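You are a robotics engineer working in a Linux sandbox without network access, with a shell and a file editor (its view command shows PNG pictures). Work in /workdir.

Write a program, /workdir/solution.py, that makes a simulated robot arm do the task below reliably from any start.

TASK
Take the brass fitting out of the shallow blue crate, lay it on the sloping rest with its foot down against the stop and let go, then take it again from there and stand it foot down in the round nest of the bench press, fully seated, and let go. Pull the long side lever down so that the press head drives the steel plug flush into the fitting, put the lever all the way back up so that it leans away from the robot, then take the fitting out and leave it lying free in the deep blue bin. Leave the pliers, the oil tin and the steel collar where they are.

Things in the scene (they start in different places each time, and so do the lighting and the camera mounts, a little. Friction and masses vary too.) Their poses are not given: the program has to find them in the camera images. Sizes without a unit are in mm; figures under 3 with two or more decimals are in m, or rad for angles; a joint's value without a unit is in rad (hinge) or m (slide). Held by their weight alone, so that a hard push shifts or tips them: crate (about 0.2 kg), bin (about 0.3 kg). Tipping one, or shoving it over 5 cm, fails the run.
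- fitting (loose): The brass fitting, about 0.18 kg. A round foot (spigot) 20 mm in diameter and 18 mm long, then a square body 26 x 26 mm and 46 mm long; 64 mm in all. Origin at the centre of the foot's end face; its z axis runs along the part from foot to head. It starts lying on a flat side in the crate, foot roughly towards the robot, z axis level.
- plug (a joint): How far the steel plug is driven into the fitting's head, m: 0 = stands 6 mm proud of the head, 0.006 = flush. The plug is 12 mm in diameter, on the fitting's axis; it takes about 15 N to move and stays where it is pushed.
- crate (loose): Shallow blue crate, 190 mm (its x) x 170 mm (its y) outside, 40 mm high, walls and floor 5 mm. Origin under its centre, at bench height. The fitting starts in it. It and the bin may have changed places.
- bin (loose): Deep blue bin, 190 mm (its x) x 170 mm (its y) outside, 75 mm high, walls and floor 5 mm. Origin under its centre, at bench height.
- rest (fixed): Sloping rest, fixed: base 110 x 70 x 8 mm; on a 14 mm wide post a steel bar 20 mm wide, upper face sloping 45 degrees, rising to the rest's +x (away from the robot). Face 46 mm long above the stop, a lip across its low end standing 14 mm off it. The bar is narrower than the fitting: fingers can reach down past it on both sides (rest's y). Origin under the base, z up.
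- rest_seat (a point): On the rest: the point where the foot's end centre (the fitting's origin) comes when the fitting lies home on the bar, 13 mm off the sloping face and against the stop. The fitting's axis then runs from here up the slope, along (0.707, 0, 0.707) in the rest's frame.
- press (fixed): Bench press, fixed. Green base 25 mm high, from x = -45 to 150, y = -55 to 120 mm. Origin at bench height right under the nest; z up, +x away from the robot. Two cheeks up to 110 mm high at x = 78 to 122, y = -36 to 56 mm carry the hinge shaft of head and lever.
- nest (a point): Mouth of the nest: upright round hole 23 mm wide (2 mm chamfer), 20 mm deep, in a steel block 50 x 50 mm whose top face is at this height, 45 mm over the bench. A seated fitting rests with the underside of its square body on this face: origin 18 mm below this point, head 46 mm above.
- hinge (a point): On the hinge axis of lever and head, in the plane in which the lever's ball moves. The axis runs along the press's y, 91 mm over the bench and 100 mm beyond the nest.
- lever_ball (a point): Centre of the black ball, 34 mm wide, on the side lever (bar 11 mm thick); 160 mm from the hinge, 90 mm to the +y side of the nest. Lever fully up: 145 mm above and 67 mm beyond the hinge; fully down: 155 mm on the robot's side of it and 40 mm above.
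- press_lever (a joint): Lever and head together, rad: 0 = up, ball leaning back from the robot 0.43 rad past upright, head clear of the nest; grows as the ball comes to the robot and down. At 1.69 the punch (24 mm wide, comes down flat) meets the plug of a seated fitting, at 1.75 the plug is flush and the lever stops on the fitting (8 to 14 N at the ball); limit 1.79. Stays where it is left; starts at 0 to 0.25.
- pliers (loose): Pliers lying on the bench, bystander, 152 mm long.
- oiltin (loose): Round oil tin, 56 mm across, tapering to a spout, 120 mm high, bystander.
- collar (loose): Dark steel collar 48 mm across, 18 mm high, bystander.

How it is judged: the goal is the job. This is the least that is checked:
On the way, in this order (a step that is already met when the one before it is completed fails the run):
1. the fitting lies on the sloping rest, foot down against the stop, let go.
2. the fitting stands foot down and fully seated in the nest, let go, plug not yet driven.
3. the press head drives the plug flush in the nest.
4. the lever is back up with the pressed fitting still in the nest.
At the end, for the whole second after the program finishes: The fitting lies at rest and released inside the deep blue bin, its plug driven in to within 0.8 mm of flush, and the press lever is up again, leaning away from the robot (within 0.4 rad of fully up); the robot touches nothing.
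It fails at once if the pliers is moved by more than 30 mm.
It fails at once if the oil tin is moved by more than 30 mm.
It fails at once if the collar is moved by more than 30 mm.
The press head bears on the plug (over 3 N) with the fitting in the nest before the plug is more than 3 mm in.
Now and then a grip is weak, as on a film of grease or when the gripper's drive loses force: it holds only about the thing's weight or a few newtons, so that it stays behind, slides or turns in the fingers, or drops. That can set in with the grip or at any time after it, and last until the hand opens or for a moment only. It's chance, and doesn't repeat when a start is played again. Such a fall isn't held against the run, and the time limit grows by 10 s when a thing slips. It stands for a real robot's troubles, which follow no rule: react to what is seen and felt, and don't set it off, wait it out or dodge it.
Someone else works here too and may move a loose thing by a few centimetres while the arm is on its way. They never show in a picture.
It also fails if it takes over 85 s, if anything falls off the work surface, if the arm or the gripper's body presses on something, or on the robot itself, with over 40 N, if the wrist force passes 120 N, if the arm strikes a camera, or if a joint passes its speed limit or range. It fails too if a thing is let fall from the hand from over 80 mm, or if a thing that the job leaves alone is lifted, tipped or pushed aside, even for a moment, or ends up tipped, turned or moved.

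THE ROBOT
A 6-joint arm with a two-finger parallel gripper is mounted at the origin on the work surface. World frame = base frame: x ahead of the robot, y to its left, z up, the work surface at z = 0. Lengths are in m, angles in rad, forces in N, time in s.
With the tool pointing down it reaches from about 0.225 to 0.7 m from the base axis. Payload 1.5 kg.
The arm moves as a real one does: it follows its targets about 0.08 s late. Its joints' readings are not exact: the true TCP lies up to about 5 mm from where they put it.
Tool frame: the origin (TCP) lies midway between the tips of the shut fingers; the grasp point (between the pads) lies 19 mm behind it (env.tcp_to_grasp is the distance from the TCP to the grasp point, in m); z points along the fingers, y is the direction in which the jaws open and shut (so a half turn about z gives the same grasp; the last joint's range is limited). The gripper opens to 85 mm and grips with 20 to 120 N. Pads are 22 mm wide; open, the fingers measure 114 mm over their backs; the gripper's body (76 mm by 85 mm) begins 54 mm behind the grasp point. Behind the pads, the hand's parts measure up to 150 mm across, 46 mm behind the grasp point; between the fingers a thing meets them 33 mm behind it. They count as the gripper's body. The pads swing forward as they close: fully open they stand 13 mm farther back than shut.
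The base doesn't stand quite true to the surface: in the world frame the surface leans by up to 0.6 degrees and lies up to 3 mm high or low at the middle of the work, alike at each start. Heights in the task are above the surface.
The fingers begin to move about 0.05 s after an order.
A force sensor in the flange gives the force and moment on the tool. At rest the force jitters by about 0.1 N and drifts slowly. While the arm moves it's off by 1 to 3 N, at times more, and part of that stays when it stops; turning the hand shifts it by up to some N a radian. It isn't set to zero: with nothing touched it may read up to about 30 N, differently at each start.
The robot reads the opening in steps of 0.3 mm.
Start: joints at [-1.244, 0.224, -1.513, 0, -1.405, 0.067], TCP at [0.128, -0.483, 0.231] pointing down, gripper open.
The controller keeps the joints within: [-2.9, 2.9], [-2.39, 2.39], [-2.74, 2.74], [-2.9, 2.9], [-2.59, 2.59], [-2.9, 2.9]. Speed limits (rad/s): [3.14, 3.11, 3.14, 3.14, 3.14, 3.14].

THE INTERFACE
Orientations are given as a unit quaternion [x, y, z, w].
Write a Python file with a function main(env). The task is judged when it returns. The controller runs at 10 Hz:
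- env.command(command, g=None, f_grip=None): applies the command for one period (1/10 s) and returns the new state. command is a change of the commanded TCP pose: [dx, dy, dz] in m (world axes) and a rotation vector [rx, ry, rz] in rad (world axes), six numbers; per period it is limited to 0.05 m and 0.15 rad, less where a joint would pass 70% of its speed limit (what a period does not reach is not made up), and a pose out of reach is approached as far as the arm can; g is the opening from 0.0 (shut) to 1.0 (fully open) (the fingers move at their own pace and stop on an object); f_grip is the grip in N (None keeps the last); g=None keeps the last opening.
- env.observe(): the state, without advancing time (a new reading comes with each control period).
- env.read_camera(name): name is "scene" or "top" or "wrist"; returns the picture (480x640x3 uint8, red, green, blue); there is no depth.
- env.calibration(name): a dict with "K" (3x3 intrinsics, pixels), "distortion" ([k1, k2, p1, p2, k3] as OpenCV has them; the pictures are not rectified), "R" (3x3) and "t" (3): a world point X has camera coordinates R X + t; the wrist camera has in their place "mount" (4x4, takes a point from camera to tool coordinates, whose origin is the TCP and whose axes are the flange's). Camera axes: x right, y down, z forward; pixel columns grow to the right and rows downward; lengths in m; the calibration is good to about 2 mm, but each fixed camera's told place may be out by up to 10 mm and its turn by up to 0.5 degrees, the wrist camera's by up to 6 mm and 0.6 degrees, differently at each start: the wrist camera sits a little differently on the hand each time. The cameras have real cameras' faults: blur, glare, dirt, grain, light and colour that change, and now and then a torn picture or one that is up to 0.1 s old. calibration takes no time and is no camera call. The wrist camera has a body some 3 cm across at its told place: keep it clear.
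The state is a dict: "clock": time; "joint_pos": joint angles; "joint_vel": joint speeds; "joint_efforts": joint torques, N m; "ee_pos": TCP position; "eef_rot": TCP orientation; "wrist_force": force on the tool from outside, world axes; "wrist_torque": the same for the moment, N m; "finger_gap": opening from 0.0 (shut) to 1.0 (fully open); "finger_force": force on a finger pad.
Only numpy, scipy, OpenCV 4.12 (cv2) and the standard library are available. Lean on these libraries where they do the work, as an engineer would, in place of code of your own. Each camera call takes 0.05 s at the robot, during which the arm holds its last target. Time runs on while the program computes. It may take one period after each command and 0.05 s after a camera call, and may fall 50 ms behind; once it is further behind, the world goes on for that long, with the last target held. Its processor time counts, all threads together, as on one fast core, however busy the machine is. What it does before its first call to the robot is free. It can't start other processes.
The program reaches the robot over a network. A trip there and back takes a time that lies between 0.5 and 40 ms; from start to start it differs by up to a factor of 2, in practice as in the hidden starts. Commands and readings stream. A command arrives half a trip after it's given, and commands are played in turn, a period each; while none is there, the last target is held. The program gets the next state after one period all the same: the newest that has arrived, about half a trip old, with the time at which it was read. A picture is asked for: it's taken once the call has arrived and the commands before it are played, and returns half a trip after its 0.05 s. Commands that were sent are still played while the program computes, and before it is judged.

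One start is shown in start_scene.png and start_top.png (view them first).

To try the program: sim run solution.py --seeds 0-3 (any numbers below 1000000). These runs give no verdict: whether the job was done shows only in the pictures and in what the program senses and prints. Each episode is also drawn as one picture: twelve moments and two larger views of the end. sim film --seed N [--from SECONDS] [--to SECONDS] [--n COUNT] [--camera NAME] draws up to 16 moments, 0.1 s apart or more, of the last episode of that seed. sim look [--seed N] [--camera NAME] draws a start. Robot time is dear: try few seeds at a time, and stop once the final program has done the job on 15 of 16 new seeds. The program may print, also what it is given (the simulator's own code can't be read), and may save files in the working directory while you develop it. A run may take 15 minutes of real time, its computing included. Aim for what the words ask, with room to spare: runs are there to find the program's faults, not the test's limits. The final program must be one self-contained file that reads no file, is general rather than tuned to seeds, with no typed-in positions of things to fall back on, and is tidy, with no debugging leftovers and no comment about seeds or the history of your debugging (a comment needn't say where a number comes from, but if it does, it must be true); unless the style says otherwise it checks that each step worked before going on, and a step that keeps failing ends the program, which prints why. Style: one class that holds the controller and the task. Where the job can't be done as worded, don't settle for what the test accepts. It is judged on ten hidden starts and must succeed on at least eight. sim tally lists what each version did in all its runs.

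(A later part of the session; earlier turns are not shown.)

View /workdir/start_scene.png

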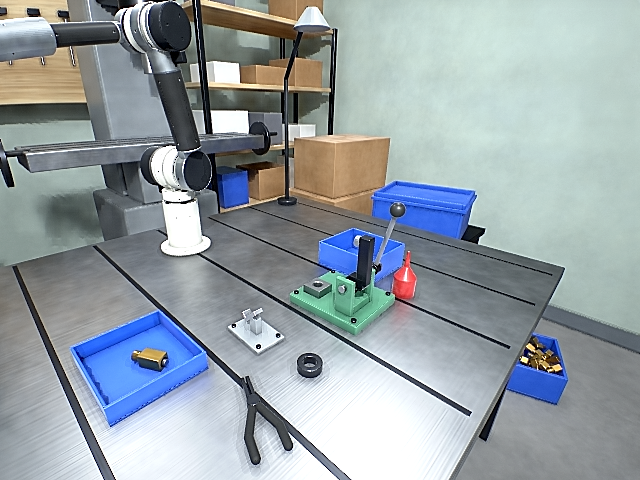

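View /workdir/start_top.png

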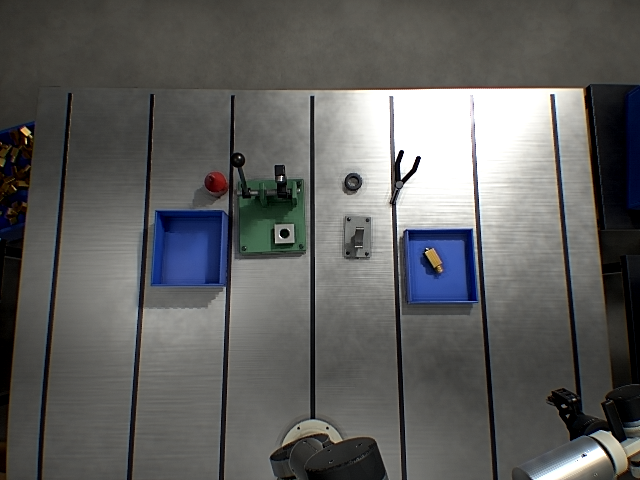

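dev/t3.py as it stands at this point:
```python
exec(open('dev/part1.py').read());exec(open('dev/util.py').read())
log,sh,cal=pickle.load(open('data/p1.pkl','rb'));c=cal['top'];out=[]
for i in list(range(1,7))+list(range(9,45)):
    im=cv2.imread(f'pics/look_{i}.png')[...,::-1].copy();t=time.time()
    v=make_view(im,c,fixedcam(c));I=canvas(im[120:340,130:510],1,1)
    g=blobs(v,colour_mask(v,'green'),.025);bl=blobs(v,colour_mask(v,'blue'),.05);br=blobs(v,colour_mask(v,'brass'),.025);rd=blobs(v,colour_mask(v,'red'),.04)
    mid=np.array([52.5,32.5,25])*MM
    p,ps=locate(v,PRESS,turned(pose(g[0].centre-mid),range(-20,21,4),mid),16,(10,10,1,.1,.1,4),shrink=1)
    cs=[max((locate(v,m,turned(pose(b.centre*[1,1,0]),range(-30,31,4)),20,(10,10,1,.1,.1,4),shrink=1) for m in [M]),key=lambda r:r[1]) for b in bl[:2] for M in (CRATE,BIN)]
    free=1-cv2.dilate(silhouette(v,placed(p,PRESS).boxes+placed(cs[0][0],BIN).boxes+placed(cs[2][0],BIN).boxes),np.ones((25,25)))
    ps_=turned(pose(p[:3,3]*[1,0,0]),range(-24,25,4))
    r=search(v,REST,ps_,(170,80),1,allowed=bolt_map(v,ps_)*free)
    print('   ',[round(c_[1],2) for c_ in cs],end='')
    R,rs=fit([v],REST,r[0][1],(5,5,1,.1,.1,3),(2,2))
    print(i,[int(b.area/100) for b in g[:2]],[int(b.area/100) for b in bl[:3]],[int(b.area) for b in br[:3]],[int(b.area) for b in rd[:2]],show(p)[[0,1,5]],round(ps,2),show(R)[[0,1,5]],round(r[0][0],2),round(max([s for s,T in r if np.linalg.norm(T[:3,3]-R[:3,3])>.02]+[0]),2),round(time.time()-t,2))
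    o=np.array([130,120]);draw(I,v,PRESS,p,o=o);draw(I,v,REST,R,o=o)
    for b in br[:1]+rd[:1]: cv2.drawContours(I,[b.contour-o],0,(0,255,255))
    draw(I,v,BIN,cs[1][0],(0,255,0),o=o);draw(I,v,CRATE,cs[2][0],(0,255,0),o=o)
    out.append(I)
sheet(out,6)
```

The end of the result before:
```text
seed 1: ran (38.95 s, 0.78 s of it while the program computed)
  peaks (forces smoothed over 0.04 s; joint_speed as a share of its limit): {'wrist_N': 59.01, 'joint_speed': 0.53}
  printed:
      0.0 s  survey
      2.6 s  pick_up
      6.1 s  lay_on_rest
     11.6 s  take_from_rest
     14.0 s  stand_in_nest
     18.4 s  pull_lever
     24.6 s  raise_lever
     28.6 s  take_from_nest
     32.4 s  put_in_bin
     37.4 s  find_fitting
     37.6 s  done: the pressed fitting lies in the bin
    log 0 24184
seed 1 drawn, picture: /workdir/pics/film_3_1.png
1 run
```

View /workdir/pics/film_3_1.png

```bash
cd /workdir; cat > dev/v.py <<'E'
import sys,glob
exec(open('solution.py').read());exec(open('dev/util.py').read())
def load(n): return pickle.load(open(glob.glob(f'data/r{n}_*.pkl')[0],'rb'))
def wview(s,cal):
    E=tpose(s['st']);return make_view(s['im'],cal['wrist'],E@s['job']['mount'],placed(E,hand_solids(s['st']['finger_gap']*85)).boxes)
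if __name__=='__main__':
  log,shots,cal=load(sys.argv[1])
  if sys.argv[2]=='pics':
    out=[];t0,t1=(map(float,sys.argv[3:5]) if len(sys.argv)>3 else (0,999))
    for s in shots:
        if s['cam']!='wrist' or not t0<=s['st']['clock']<=t1: continue
        v=wview(s,cal);I=canvas(s['im']);txt=f"{s['st']['clock']:.1f} {s['step']}"
        for nm in dict.fromkeys(f[0] for f in s['fits']):
            _,T,sc=max((f for f in s['fits'] if f[0]==nm),key=lambda f:f[2]);txt+=f' {nm[:4]} {sc:.2f}'
            if nm!='HAND': draw(I,v,rim((0,0,0),17.1,48) if nm=='BALL' else globals()[nm],T)
        cv2.putText(I,txt,(5,470),0,.6,(0,255,255),1);out.append(I)
    sheet(out,4)
  else:
    t0,t1=map(float,sys.argv[3:5])
    for st,T,z,g in log:
        if t0<=st['clock']<=t1: print(f"{st['clock']:.2f}",st['ee_pos']*1e3,'err',(st['ee_pos']-T[:3,3])*1e3,'F',st['wrist_force']-z,f"gap {st['finger_gap']*85:.1f} ff {st['finger_force']:.0f} v {np.abs(st['joint_vel']).max():.3f}")
E
python3 dev/v.py 0 pics; python3 dev/v.py 0 log 4.5 11.6;  python3 dev/v.py 0 log 15.5 28.6
```

View /workdir/m.png

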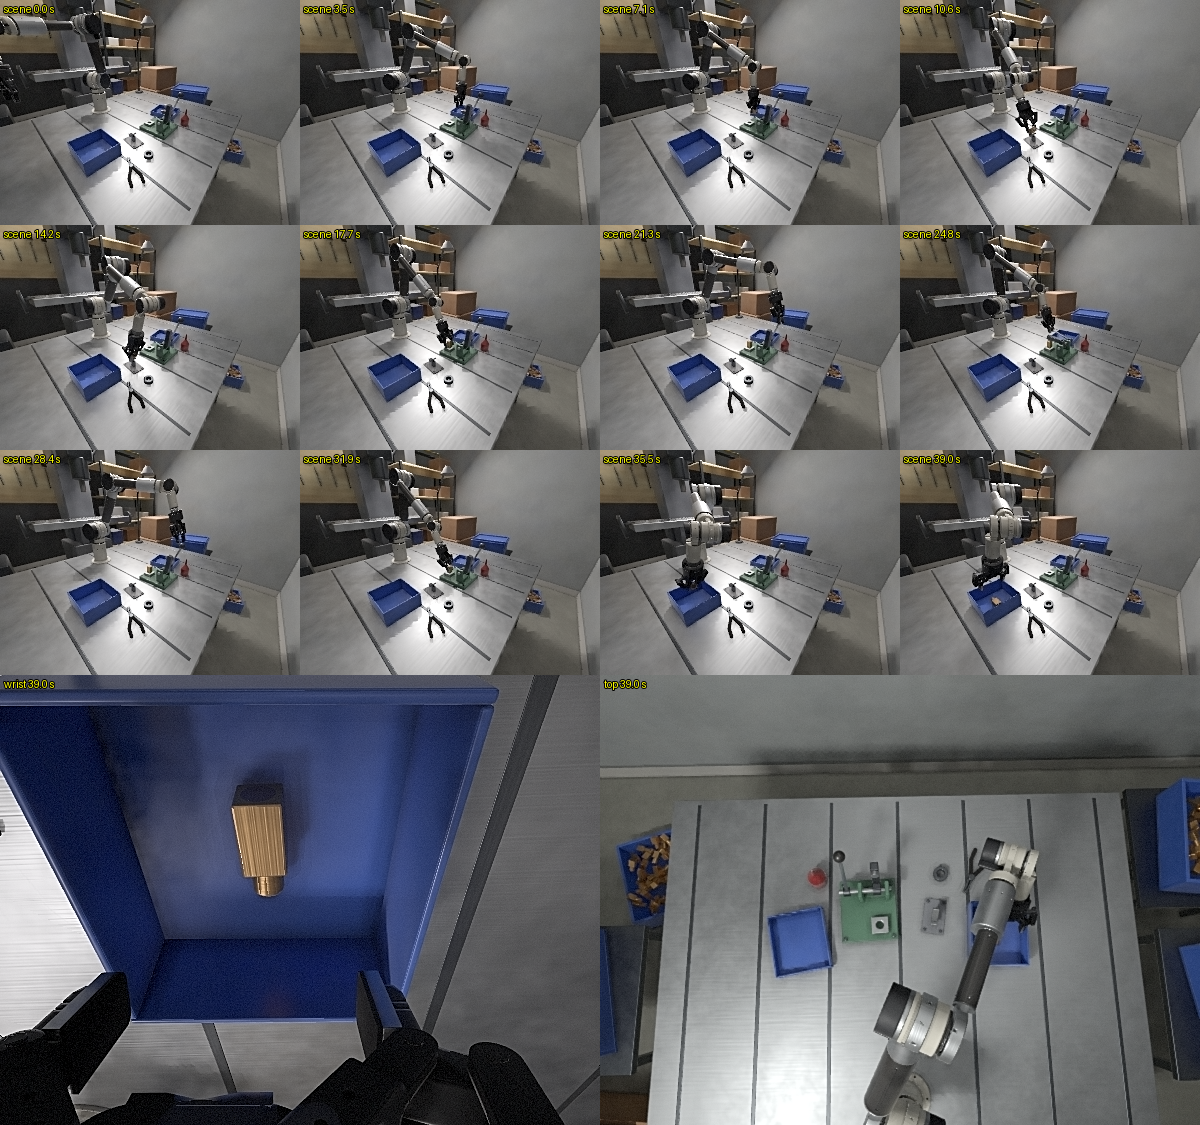

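```text
4.53 [476.6  318.56  60.22] err [2.22 3.07 6.25] F [ 4.73 -7.72 -7.14] gap 51.9 ff 0 v 0.340
4.63 [473.34 317.25  55.24] err [2.77 3.5  7.51] F [ 5.79 -7.89 -7.21] gap 51.9 ff 0 v 0.477
4.73 [469.31 315.13  49.08] err [1.56 2.66 5.96] F [ 4.94 -8.44 -7.12] gap 51.9 ff 0 v 0.409
4.83 [466.61 313.59  44.87] err [-0.29  1.5   3.14] F [ 4.61 -8.63 -7.19] gap 51.9 ff 0 v 0.184
4.93 [466.35 312.99  43.33] err [-0.52  0.92  1.64] F [ 4.42 -8.83 -7.27] gap 51.9 ff 0 v 0.036
5.03 [466.83 312.82  42.8 ] err [0.54 0.76 3.43] F [ 0.31 -0.09  0.38] gap 51.9 ff 0 v 0.052
5.13 [466.8  312.79  40.69] err [2.23 0.77 8.1 ] F [0.89 0.42 0.72] gap 51.9 ff 0 v 0.128
5.23 [466.12 312.47  35.47] err [ 4.16  0.49 13.25] F [0.51 1.32 0.74] gap 51.9 ff 0 v 0.203
5.33 [463.79 311.13  24.68] err [ 4.13 -0.8  11.56] F [-0.39  0.09 -0.14] gap 51.9 ff 0 v 0.204
5.43 [460.97 309.59  14.09] err [ 2.45 -2.33  5.5 ] F [ 0.3  -0.59 -1.1 ] gap 51.9 ff 0 v 0.121
5.53 [459.29 309.77   9.03] err [ 0.99 -2.15  1.28] F [ 0.59  0.06 -0.06] gap 51.9 ff 0 v 0.036
5.63 [458.91 310.76   8.31] err [ 1.1  -2.22  1.19] F [0.52 0.1  0.02] gap 51.9 ff 0 v 0.022
5.73 [458.13 312.17   7.88] err [ 0.61 -1.39  1.03] F [0.05 0.1  0.02] gap 51.9 ff 0 v 0.024
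5.83 [457.51 312.99   7.45] err [-0.   -0.57  0.6 ] F [ 0.23 -0.36  0.38] gap 48.6 ff 0 v 0.012
5.93 [457.52 314.22   8.29] err [0.   0.66 1.44] F [-2.84 -6.38 45.7 ] gap 34.0 ff 23 v 0.036
6.03 [457.77 315.29   9.1 ] err [0.26 1.73 2.26] F [-1.42 -4.05 44.62] gap 24.8 ff 106 v 0.004
6.13 [457.77 315.28   9.1 ] err [0.26 1.72 2.26] F [-0.81 -3.81 44.65] gap 24.8 ff 106 v 0.003
6.23 [457.77 315.28   9.2 ] err [ 0.26  1.72 -2.45] F [-0.63 -3.61 32.57] gap 24.8 ff 100 v 0.011
6.33 [457.31 315.19  10.71] err [ -0.31   2.57 -14.08] F [-0.96  0.9  -5.08] gap 24.8 ff 69 v 0.109
6.43 [455.48 313.76  21.65] err [ -3.01   8.49 -20.23] F [ 0.52  1.93 -3.8 ] gap 24.8 ff 69 v 0.338
6.53 [456.41 306.9   39.32] err [ -4.1   18.76 -16.44] F [ 0.86  2.61 -2.68] gap 24.8 ff 69 v 0.551
6.63 [457.67 288.49  53.28] err [-5.92 26.41 -8.81] F [ 0.5   1.52 -1.32] gap 24.8 ff 69 v 0.763
6.73 [460.95 262.01  59.72] err [-6.13 29.45 -5.55] F [-0.68 -0.7  -0.75] gap 24.8 ff 69 v 0.932
6.83 [463.99 231.93  62.94] err [-6.58 29.   -5.42] F [-0.86  0.82 -3.78] gap 24.8 ff 69 v 0.903
6.93 [467.53 202.05  66.03] err [-6.53 28.76 -5.41] F [-1.93  0.64 -1.58] gap 24.8 ff 69 v 0.825
7.03 [471.33 172.47  69.21] err [-6.23 28.81 -5.32] F [-0.38  0.37 -1.69] gap 24.8 ff 69 v 0.763
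7.13 [475.07 142.9   72.33] err [-5.99 28.89 -5.28] F [-1.54  1.59 -0.02] gap 24.8 ff 69 v 0.706
7.23 [478.81 113.35  75.44] err [-5.76 28.97 -5.25] F [-1.04 -0.46 -1.88] gap 24.8 ff 69 v 0.667
7.33 [482.56  83.81  78.56] err [-5.5  29.06 -5.22] F [-1.8  -0.12 -0.26] gap 24.8 ff 69 v 0.673
7.43 [486.31  54.27  81.66] err [-5.25 29.16 -5.2 ] F [-1.21  0.42 -0.13] gap 24.8 ff 69 v 0.679
7.53 [490.06  24.76  84.76] err [-4.99 29.28 -5.18] F [-1.94 -0.15 -1.02] gap 24.8 ff 69 v 0.693
7.63 [493.85  -4.83  87.88] err [-4.71 29.33 -5.15] F [-2.36  0.12 -0.16] gap 24.8 ff 69 v 0.701
7.73 [497.83 -35.11  91.28] err [-4.12 27.82 -4.74] F [-2.69 -0.64  1.4 ] gap 24.8 ff 69 v 0.695
7.83 [501.02 -62.75  94.1 ] err [-3.59 22.7  -4.27] F [-3.61  0.17  1.06] gap 24.8 ff 69 v 0.710
7.93 [503.34 -84.2   96.19] err [-2.77 14.03 -3.5 ] F [-2.57 -1.66  0.94] gap 24.8 ff 69 v 0.551
8.03 [504.72 -96.21  97.31] err [-1.84  5.78 -2.77] F [-3.19 -0.57  0.35] gap 24.8 ff 69 v 0.263
8.13 [ 505.64 -100.06   98.2 ] err [-0.93  2.06 -1.9 ] F [-2.63  0.06  0.32] gap 24.8 ff 69 v 0.059
8.23 [ 506.22 -100.57   99.18] err [-0.36  1.55 -0.92] F [-2.68  0.7  -0.09] gap 24.8 ff 69 v 0.015
8.39 [ 506.78 -101.23  100.11] err [-1.64  1.14  1.53] F [ 0.17 -0.48 -0.29] gap 24.8 ff 69 v 0.033
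8.49 [ 507.95 -101.83   99.37] err [-5.85  1.24  5.2 ] F [-0.   -0.1   0.12] gap 24.8 ff 69 v 0.139
8.59 [ 512.92 -102.8    93.81] err [-9.99  1.46  7.11] F [-0.66 -0.03  0.1 ] gap 24.8 ff 69 v 0.359
8.69 [ 522.65 -104.21   86.26] err [-10.2    1.35   7.71] F [-0.2  -0.76 -0.37] gap 24.8 ff 69 v 0.432
8.79 [ 531.78 -105.45   77.73] err [-7.78  0.98  4.68] F [ 0.85 -0.33 -0.41] gap 24.8 ff 69 v 0.356
8.89 [ 537.81 -106.28   71.8 ] err [-4.64  0.53  1.12] F [ 0.31 -1.18 -0.61] gap 24.8 ff 69 v 0.185
8.99 [ 541.06 -106.75   70.03] err [-1.76  0.11 -0.35] F [ 0.35 -0.35 -0.76] gap 24.8 ff 69 v 0.046
9.09 [ 542.04 -106.9    70.45] err [-0.78 -0.03  0.07] F [ 0.12 -0.75 -0.42] gap 24.8 ff 69 v 0.007
9.19 [ 542.53 -106.97   70.79] err [-1.34  0.04  1.47] F [-0.03  0.05  0.64] gap 24.8 ff 69 v 0.021
9.29 [ 544.04 -107.19   70.41] err [-0.78 -0.04  2.26] F [-0.3   1.11  0.36] gap 24.8 ff 69 v 0.055
9.39 [ 545.01 -107.35   68.83] err [-0.61 -0.09  1.99] F [-0.29  0.32  0.09] gap 24.8 ff 69 v 0.057
9.49 [ 545.71 -107.46   67.18] err [-0.79 -0.07  1.58] F [0.03 0.35 0.14] gap 24.8 ff 69 v 0.052
9.59 [ 546.6  -107.57   65.88] err [-0.9  -0.05  1.39] F [0.05 0.42 0.77] gap 24.8 ff 69 v 0.048
9.69 [ 547.62 -107.71   64.88] err [-0.92 -0.03  1.45] F [-12.16   3.04  16.74] gap 24.8 ff 72 v 0.033
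9.79 [ 547.77 -107.73   64.79] err [ 0.07 -0.18  0.52] F [-39.88   8.48  43.63] gap 24.8 ff 77 v 0.002
9.89 [ 547.68 -107.72   64.92] err [ 3.7  -0.92 -2.02] F [-17.97   3.72  11.68] gap 24.8 ff 72 v 0.023
9.99 [ 547.69 -107.73   67.51] err [ 6.15 -1.36  0.92] F [ 0.02 -0.26 -0.29] gap 24.8 ff 69 v 0.083
10.09 [ 543.8  -107.2    66.94] err [ 4.37 -1.23  1.05] F [1.22 0.12 0.25] gap 24.8 ff 69 v 0.111
10.19 [ 539.75 -106.78   65.46] err [ 2.   -1.14  0.68] F [1.01 0.57 0.55] gap 24.8 ff 69 v 0.085
10.29 [ 537.96 -106.68   64.81] err [ 1.57 -1.37  1.46] F [ 1.5  -0.24  0.33] gap 24.8 ff 69 v 0.062
10.39 [ 537.22 -106.69   64.24] err [ 2.05 -1.73  2.47] F [ 2.29 -0.15  2.48] gap 24.8 ff 69 v 0.074
10.49 [ 537.29 -106.81   64.13] err [ 2.47 -2.1   3.1 ] F [4.6  0.03 6.13] gap 24.8 ff 69 v 0.045
10.59 [ 536.76 -106.83   63.53] err [ 1.94 -2.12  2.5 ] F [-0.31  0.34  1.21] gap 28.1 ff 0 v 0.032
10.69 [ 535.1  -106.47   62.06] err [ 0.27 -1.77  1.03] F [ 0.39 -0.16  2.18] gap 43.0 ff 0 v 0.012
10.79 [ 535.09 -105.88   61.96] err [ 0.27 -1.17  0.94] F [ 0.82 -0.16  2.7 ] gap 51.9 ff 0 v 0.008
10.89 [ 534.69 -105.4    61.75] err [-0.13 -0.7  -2.47] F [0.83 0.15 1.96] gap 51.9 ff 0 v 0.085
10.99 [ 532.66 -105.01   63.43] err [-2.16 -0.3  -9.65] F [ 1.33 -0.23  1.54] gap 51.9 ff 0 v 0.210
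11.09 [ 530.55 -104.8    70.88] err [ -4.27  -0.1  -13.59] F [-0.6  -0.41  1.17] gap 51.9 ff 0 v 0.298
11.19 [ 532.63 -105.12   84.39] err [-2.2  -0.42 -8.7 ] F [-0.13  0.44  2.81] gap 51.9 ff 0 v 0.252
11.29 [ 534.74 -105.19   94.76] err [-0.09 -0.48 -1.14] F [ 0.58 -0.07  2.65] gap 51.9 ff 0 v 0.116
11.39 [ 534.94 -105.1    97.37] err [ 0.12 -0.4   1.34] F [0.94 0.19 2.04] gap 51.9 ff 0 v 0.026
11.49 [ 534.7  -105.01   97.2 ] err [-0.12 -0.3   1.18] F [0.64 0.02 1.83] gap 51.9 ff 0 v 0.005
15.57 [475.54  63.08 102.07] err [-2.62  0.09  2.04] F [-0.05  0.1   0.38] gap 25.1 ff 71 v 0.052
15.67 [476.88  63.58  99.21] err [-7.49  0.45  2.43] F [-1.37  0.26  0.32] gap 25.1 ff 71 v 0.195
15.77 [484.77  64.22  96.32] err [-10.06   0.87   5.01] F [-0.55  1.2  -0.05] gap 25.1 ff 71 v 0.354
15.87 [495.72  64.4   90.99] err [-10.39   0.81   5.57] F [-0.78 -0.39  0.93] gap 25.1 ff 71 v 0.427
15.97 [506.23  64.41  84.72] err [-7.35  0.66  3.21] F [0.04 0.09 1.09] gap 25.1 ff 71 v 0.348
16.07 [513.08  64.24  80.46] err [-3.6   0.42  0.56] F [-0.17  0.06 -0.01] gap 25.1 ff 71 v 0.171
16.17 [516.06  63.92  79.31] err [-0.97  0.1  -0.39] F [0.2  0.5  0.72] gap 25.1 ff 71 v 0.032
16.27 [516.67  63.68  79.64] err [-0.85 -0.1  -0.27] F [-0.6   0.6   0.73] gap 25.1 ff 71 v 0.013
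16.37 [517.44  63.59  80.12] err [-0.08 -0.19  3.22] F [ 0.16 -0.59  0.39] gap 25.1 ff 71 v 0.061
16.47 [518.68  64.2   78.71] err [1.35 0.4  4.81] F [ 0.4  -0.3  -0.13] gap 25.1 ff 71 v 0.085
16.57 [519.88  64.41  76.56] err [3.05 0.75 5.65] F [-0.09 -0.31 -0.04] gap 25.1 ff 71 v 0.085
16.67 [519.97  64.31  73.86] err [3.95 0.83 5.96] F [ 0.62 -0.42  0.58] gap 25.1 ff 71 v 0.084
16.77 [517.62  63.67  69.45] err [2.42 0.35 4.54] F [ 0.76 -0.52  0.13] gap 25.1 ff 71 v 0.086
16.87 [516.03  63.28  65.69] err [ 1.06 -0.04  3.79] F [ 1.17 -0.09 -0.13] gap 25.1 ff 71 v 0.090
16.97 [515.8   63.28  62.64] err [ 0.68 -0.14  3.74] F [ 1.18 -0.64  0.88] gap 25.1 ff 71 v 0.083
17.07 [515.81  63.32  59.47] err [ 0.47 -0.19  3.56] F [ 1.   -0.3   0.15] gap 25.1 ff 71 v 0.082
17.17 [515.81  63.38  56.22] err [ 0.25 -0.22  3.32] F [ 1.34 -0.04  0.58] gap 25.1 ff 71 v 0.080
17.27 [515.81  63.44  53.04] err [ 0.04 -0.23  3.13] F [ 1.16 -0.5   0.18] gap 25.1 ff 71 v 0.080
17.37 [517.5   63.88  51.44] err [1.51 0.16 4.53] F [-2.38 -1.87 20.51] gap 25.1 ff 73 v 0.146
17.47 [518.08  63.89  50.03] err [2.09 0.16 3.13] F [-3.03 -1.81 -1.29] gap 28.6 ff 0 v 0.032
17.57 [516.82  63.63  47.87] err [ 0.83 -0.09  0.96] F [0.91 0.01 2.61] gap 43.2 ff 0 v 0.011
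17.67 [516.71  63.6   47.65] err [ 0.72 -0.12  0.75] F [ 0.84 -0.08  2.36] gap 51.9 ff 0 v 0.003
17.77 [516.66  63.59  47.61] err [ 2.13 -0.07 -2.14] F [ 0.97 -0.23  2.63] gap 51.9 ff 0 v 0.011
17.87 [513.78  62.55  48.33] err [ 3.27 -0.91 -9.31] F [2.17 0.04 1.35] gap 51.9 ff 0 v 0.209
17.97 [509.21  60.96  56.61] err [  3.86  -2.25 -11.19] F [1.49 0.19 0.91] gap 51.9 ff 0 v 0.370
18.07 [505.37  60.04  68.18] err [ 3.93 -2.99 -7.3 ] F [1.41 0.2  2.29] gap 51.9 ff 0 v 0.329
18.17 [502.2   60.43  76.46] err [ 2.03 -2.54 -1.52] F [ 0.46 -0.59  2.41] gap 51.9 ff 0 v 0.173
18.27 [501.04  61.3   79.25] err [ 0.92 -1.67  1.16] F [ 1.14 -0.7   1.84] gap 51.9 ff 0 v 0.027
18.37 [500.6   61.88  79.1 ] err [ 0.49 -1.08  1.01] F [ 1.25 -0.81  2.08] gap 51.9 ff 0 v 0.011
18.53 [499.26  62.41  78.44] err [-4.13 -2.88 -4.64] F [ 0.88 -0.66  2.83] gap 55.5 ff 0 v 0.153
18.63 [499.46  64.37  81.75] err [-13.48  -7.68 -15.86] F [-0.09 -0.92 -0.16] gap 61.9 ff 0 v 0.471
18.73 [510.89  71.86  99.39] err [-18.27 -11.69 -22.91] F [-0.58 -2.1   0.81] gap 61.9 ff 0 v 0.825
18.83 [528.52  83.83 125.97] err [-20.71 -13.95 -26.89] F [-0.37 -0.33  1.55] gap 61.9 ff 0 v 1.116
18.93 [549.59  98.41 157.72] err [-20.11 -13.87 -26.31] F [ 1.11 -1.31  2.03] gap 61.9 ff 0 v 1.288
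19.03 [570.56 113.21 189.66] err [-19.61 -13.58 -25.52] F [ 0.1  -0.4   1.91] gap 61.9 ff 0 v 1.371
19.13 [590.93 127.69 220.86] err [-19.02 -13.11 -24.44] F [ 0.51 -1.76  0.94] gap 61.9 ff 0 v 1.444
19.23 [610.5  141.41 250.38] err [-14.73 -10.23 -18.2 ] F [ 2.76 -1.11  2.04] gap 61.9 ff 0 v 1.336
19.33 [625.57 151.89 272.37] err [-8.21 -5.79 -9.19] F [ 1.87 -0.48  2.76] gap 61.9 ff 0 v 0.916
19.43 [633.5  157.5  283.44] err [-2.67 -1.87 -1.77] F [ 1.76 -0.03  2.31] gap 61.9 ff 0 v 0.378
19.53 [635.14 158.85 285.73] err [-1.09 -0.57  0.42] F [ 1.56 -0.74  1.5 ] gap 61.9 ff 0 v 0.051
19.63 [634.88 158.79 285.54] err [-1.35 -0.64  0.23] F [ 1.   -0.73  0.88] gap 61.9 ff 0 v 0.004
19.80 [635.31 158.94 285.48] err [-2.57 -0.59  2.91] F [ 1.36 -1.14  1.81] gap 61.9 ff 0 v 0.037
19.90 [636.24 159.27 282.08] err [-5.82 -0.54  6.46] F [ 0.53 -0.5   1.84] gap 61.9 ff 0 v 0.112
20.00 [640.89 161.15 274.87] err [-6.02  1.01  7.33] F [ 1.03 -0.12  1.91] gap 61.9 ff 0 v 0.168
20.10 [645.76 162.32 266.23] err [-4.53  1.96  4.3 ] F [1.04 0.4  0.8 ] gap 61.9 ff 0 v 0.144
20.20 [649.09 162.   260.53] err [-1.96  1.58 -0.13] F [1.31 0.44 2.13] gap 61.9 ff 0 v 0.058
20.30 [650.31 161.25 259.82] err [-0.74  0.83 -0.83] F [ 0.9  -0.28  1.27] gap 61.9 ff 0 v 0.013
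20.40 [650.97 160.86 260.14] err [-0.9   0.4   1.74] F [-0.16 -0.11 -0.08] gap 61.9 ff 0 v 0.030
20.50 [652.82 160.9  259.78] err [-1.45  0.34  7.96] F [0.   0.07 0.67] gap 61.9 ff 0 v 0.108
20.60 [656.88 161.42 254.92] err [-1.41  0.67 14.16] F [-0.67 -0.38  1.09] gap 61.9 ff 0 v 0.192
20.70 [661.1  161.63 243.36] err [-1.44  0.7  14.28] F [0.99 0.23 1.79] gap 61.9 ff 0 v 0.216
20.80 [663.74 161.32 229.22] err [-1.52  0.27  7.66] F [ 0.63 -0.67 -0.05] gap 61.9 ff 0 v 0.157
20.90 [665.57 161.19 220.76] err [-0.76  0.09  2.12] F [ 0.4  -1.09 -0.45] gap 61.9 ff 0 v 0.076
21.00 [666.46 161.29 218.53] err [0.03 0.18 0.16] F [0.56 0.17 0.63] gap 61.9 ff 0 v 0.017
21.10 [666.61 161.35 218.58] err [0.19 0.25 0.21] F [ 0.52 -0.06  0.75] gap 58.6 ff 0 v 0.023
21.20 [666.62 161.35 218.57] err [0.19 0.24 0.21] F [0.66 0.16 0.74] gap 44.0 ff 0 v 0.001
21.30 [667.03 160.44 218.84] err [ 0.61 -0.66  0.48] F [ 0.05 -1.38  3.99] gap 31.2 ff 72 v 0.010
21.40 [667.11 160.4  218.85] err [ 0.68 -0.71  0.48] F [-0.28  1.21  3.22] gap 31.2 ff 72 v 0.003
21.50 [667.17 160.42 218.76] err [ 5.23 -0.48 -1.3 ] F [ 2.66  2.05 10.13] gap 31.2 ff 73 v 0.076
21.60 [664.27 160.17 219.91] err [11.34 -0.39 -3.5 ] F [6.97 9.04 6.97] gap 31.2 ff 72 v 0.233
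21.70 [654.74 159.67 222.99] err [15.71 -0.59 -4.17] F [8.15 6.48 6.98] gap 31.2 ff 72 v 0.399
21.80 [640.53 158.85 226.41] err [18.85 -0.83 -3.46] F [8.44 6.02 4.78] gap 31.2 ff 72 v 0.547
21.90 [622.88 157.85 228.71] err [18.71 -1.18 -1.81] F [6.51 3.61 3.96] gap 31.2 ff 72 v 0.596
22.00 [604.9  156.83 229.07] err [18.17 -1.41 -0.06] F [7.14 3.38 2.52] gap 31.2 ff 72 v 0.601
22.10 [587.41 155.85 227.49] err [17.83 -1.59  1.69] F [6.6  3.46 3.49] gap 31.2 ff 72 v 0.605
22.20 [570.28 154.92 224.06] err [17.38 -1.76  3.45] F [6.67 1.67 3.73] gap 31.2 ff 72 v 0.602
22.30 [553.68 154.03 218.82] err [16.76 -1.9   5.21] F [6.48 1.8  4.55] gap 31.2 ff 73 v 0.590
22.40 [537.81 153.19 211.84] err [15.99 -2.04  6.96] F [4.55 1.28 5.13] gap 31.2 ff 73 v 0.586
22.50 [522.83 152.42 203.23] err [15.03 -2.15  8.68] F [ 2.73 -0.    7.57] gap 31.2 ff 73 v 0.563
22.60 [508.84 151.72 193.01] err [13.83 -2.25 10.28] F [1.39 0.69 9.76] gap 31.2 ff 74 v 0.540
22.70 [495.88 151.09 181.18] err [12.32 -2.34 11.57] F [-1.69 -1.77 10.9 ] gap 31.2 ff 74 v 0.519
22.80 [484.11 150.52 167.78] err [10.58 -2.38 12.41] F [-4.7  -0.17 11.63] gap 31.2 ff 74 v 0.490
22.90 [473.94 150.06 153.32] err [ 8.1  -2.47 11.44] F [-2.04 -0.29  9.49] gap 31.2 ff 75 v 0.426
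23.00 [466.49 149.72 140.18] err [ 4.51 -2.62  6.76] F [0.24 0.68 5.84] gap 31.2 ff 74 v 0.277
23.10 [463.05 149.6  132.87] err [ 3.1  -2.64  4.65] F [1.08 0.19 4.92] gap 31.2 ff 74 v 0.154
23.20 [461.52 149.6  129.26] err [ 2.7  -2.59  4.2 ] F [ 4.73 -3.79  4.6 ] gap 31.2 ff 74 v 0.092
23.30 [460.69 149.6  127.13] err [ 2.53 -2.51  4.18] F [ 5.52 -5.96  4.42] gap 31.2 ff 74 v 0.062
23.40 [460.08 149.58 125.54] err [ 2.5  -2.33  4.73] F [ 3.85 -6.09  4.82] gap 31.2 ff 74 v 0.050
23.50 [459.24 149.55 123.32] err [ 2.26 -2.19  4.64] F [ 1.8  -5.05  5.47] gap 31.2 ff 75 v 0.053
23.60 [458.38 149.52 120.98] err [ 2.01 -2.11  4.43] F [ 1.66 -5.32  6.03] gap 31.2 ff 75 v 0.053
23.70 [457.51 149.49 118.5 ] err [ 1.73 -2.03  4.09] F [ 1.83 -5.12  5.18] gap 31.2 ff 75 v 0.055
23.80 [456.98 149.49 116.65] err [ 1.75 -1.93  4.39] F [-5.34 -6.01 17.41] gap 31.2 ff 76 v 0.030
23.90 [456.62 149.5  115.37] err [ 2.27 -1.66  5.19] F [-5.56 -6.86 17.58] gap 31.2 ff 76 v 0.060
24.00 [456.05 149.47 113.43] err [ 2.56 -1.39  5.35] F [-4.05 -4.76 16.89] gap 31.2 ff 76 v 0.067
24.10 [455.52 149.47 111.53] err [ 2.75 -1.2   5.59] F [-3.76 -5.8  16.58] gap 31.2 ff 76 v 0.065
24.20 [454.96 149.44 109.48] err [ 2.86 -1.01  5.7 ] F [-2.95 -4.41 16.8 ] gap 31.2 ff 76 v 0.062
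24.30 [454.43 149.44 107.4 ] err [ 2.9  -0.87  5.79] F [-1.93 -4.3  16.69] gap 31.2 ff 76 v 0.064
24.40 [454.5  149.5  106.89] err [ 3.46 -0.69  7.47] F [-17.44  -6.75  41.86] gap 31.2 ff 78 v 0.030
24.50 [454.59 149.51 106.67] err [ 3.55 -0.68  7.25] F [-24.52  -7.67  54.03] gap 31.2 ff 80 v 0.010
24.67 [454.6  149.52 106.68] err [ 4.31 -0.25  2.09] F [-24.51  -8.33  53.59] gap 31.2 ff 80 v 0.002
24.77 [454.38 149.32 107.66] err [ 3.29 -0.11 -6.73] F [20.24 -2.56 -7.37] gap 31.2 ff 74 v 0.085
24.87 [456.23 149.34 114.42] err [ -1.18  -0.22 -12.73] F [ 34.64  -4.6  -13.68] gap 31.2 ff 73 v 0.326
24.97 [460.23 149.43 125.89] err [ -7.    -0.28 -15.64] F [ 19.94  -1.34 -13.81] gap 31.2 ff 73 v 0.439
25.07 [466.46 149.67 139.7 ] err [-11.54  -0.43 -15.48] F [ 3.69  0.62 -7.85] gap 31.2 ff 74 v 0.440
25.17 [473.57 149.99 152.22] err [-15.94  -0.68 -16.  ] F [-15.89   1.19   2.09] gap 31.2 ff 75 v 0.464
25.27 [482.23 150.39 164.15] err [-19.71  -0.94 -16.32] F [-31.19  -1.53  14.34] gap 31.2 ff 77 v 0.519
25.37 [494.73 151.01 177.66] err [-20.35  -0.93 -14.47] F [-35.72  -4.61  23.41] gap 31.2 ff 78 v 0.557
25.47 [510.67 151.8  191.42] err [-18.54  -0.64 -11.28] F [-24.55  -5.42  19.42] gap 31.2 ff 78 v 0.584
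25.57 [526.82 152.62 202.53] err [-17.85  -0.32  -8.54] F [-17.44  -3.5   14.93] gap 31.2 ff 78 v 0.590
25.67 [543.28 153.47 211.27] err [-17.81  -0.1   -5.95] F [-14.71  -2.84  15.82] gap 31.2 ff 78 v 0.608
25.77 [560.7  154.4  218.11] err [-17.41   0.15  -3.34] F [-12.41  -2.15  14.87] gap 31.2 ff 79 v 0.608
25.87 [578.59 155.37 222.9 ] err [-16.92   0.39  -0.73] F [-10.41  -1.51  16.57] gap 31.2 ff 79 v 0.610
25.97 [596.74 156.37 225.58] err [-16.33   0.62   1.68] F [-8.37 -1.27 17.19] gap 31.2 ff 79 v 0.609
26.07 [614.92 157.39 226.21] err [-15.64   0.88   4.01] F [-5.1  -1.32 17.34] gap 31.2 ff 79 v 0.596
26.17 [632.33 158.38 224.85] err [-10.84   1.33   4.9 ] F [-3.96  0.07 15.99] gap 31.2 ff 79 v 0.488
26.27 [645.04 159.11 222.63] err [-5.64  1.7   4.33] F [-1.17 -0.15 17.34] gap 31.2 ff 80 v 0.312
26.37 [652.27 159.52 220.88] err [-3.    1.91  3.41] F [-2.06  0.87 15.64] gap 31.2 ff 80 v 0.181
26.47 [656.2  159.75 219.77] err [-1.86  1.97  2.71] F [-2.38  0.53 13.75] gap 31.2 ff 80 v 0.110
26.57 [658.63 159.89 219.05] err [-1.69  1.98  2.35] F [-2.03  0.43 13.39] gap 31.2 ff 80 v 0.077
26.67 [660.54 159.99 218.43] err [-2.02  1.96  2.14] F [-1.98  0.1  12.78] gap 31.2 ff 80 v 0.074
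26.77 [662.61 160.12 217.76] err [-2.18  1.97  1.96] F [-2.44 -0.14 12.76] gap 31.2 ff 80 v 0.077
26.87 [664.65 160.23 217.04] err [-2.35  1.99  1.76] F [-2.04  0.01 11.46] gap 31.2 ff 79 v 0.076
26.97 [666.76 160.35 216.28] err [-2.41  2.01  1.63] F [-2.77  0.35 10.83] gap 31.2 ff 79 v 0.075
27.07 [668.82 160.47 215.5 ] err [-2.5   2.01  1.54] F [-2.19  0.37 10.61] gap 31.2 ff 79 v 0.073
27.17 [670.92 160.6  214.68] err [-2.54  2.03  1.44] F [-2.35  0.1  10.55] gap 31.2 ff 79 v 0.072
27.27 [672.96 160.72 213.83] err [-2.62  2.04  1.35] F [-2.47  0.35  9.35] gap 31.2 ff 79 v 0.073
27.37 [675.04 160.84 212.97] err [-2.62  2.06  1.34] F [-2.6   0.47  9.84] gap 31.2 ff 79 v 0.072
27.47 [677.09 160.96 212.05] err [-2.64  2.08  1.29] F [-2.46  0.39  9.08] gap 31.2 ff 79 v 0.069
27.57 [679.08 161.07 211.13] err [-2.7   2.08  1.29] F [-7.25  0.74 14.11] gap 31.2 ff 80 v 0.068
27.67 [679.36 161.04 210.46] err [-2.42  2.05  0.63] F [1.49 0.45 1.8 ] gap 34.8 ff 0 v 0.042
27.77 [679.3  160.36 208.19] err [-2.48  1.37 -1.64] F [0.04 0.36 0.87] gap 49.4 ff 0 v 0.021
27.87 [679.56 159.77 207.77] err [-2.22  0.78 -2.07] F [0.01 0.53 0.35] gap 61.6 ff 0 v 0.024
27.97 [680.72 159.36 209.14] err [ 0.03  0.42 -3.7 ] F [0.32 0.52 0.19] gap 61.9 ff 0 v 0.033
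28.07 [680.38 159.1  210.41] err [  2.87   0.31 -11.17] F [ 1.23  0.17 -0.61] gap 61.9 ff 0 v 0.154
28.17 [676.56 157.77 218.17] err [  3.81  -0.82 -16.52] F [ 0.93  0.69 -1.29] gap 61.9 ff 0 v 0.229
28.27 [672.79 156.27 234.17] err [  4.13  -2.13 -11.75] F [ 0.28 -0.6   0.36] gap 61.9 ff 0 v 0.223
28.37 [669.77 155.14 247.93] err [ 3.05 -3.17 -3.33] F [ 0.93 -1.1   0.59] gap 61.9 ff 0 v 0.132
28.47 [667.81 155.65 253.38] err [ 1.41 -2.65  1.26] F [ 0.8  -0.27  0.8 ] gap 61.9 ff 0 v 0.043
28.57 [667.03 156.55 253.48] err [ 0.62 -1.75  1.36] F [ 0.55 -0.58 -0.11] gap 61.9 ff 0 v 0.015
```

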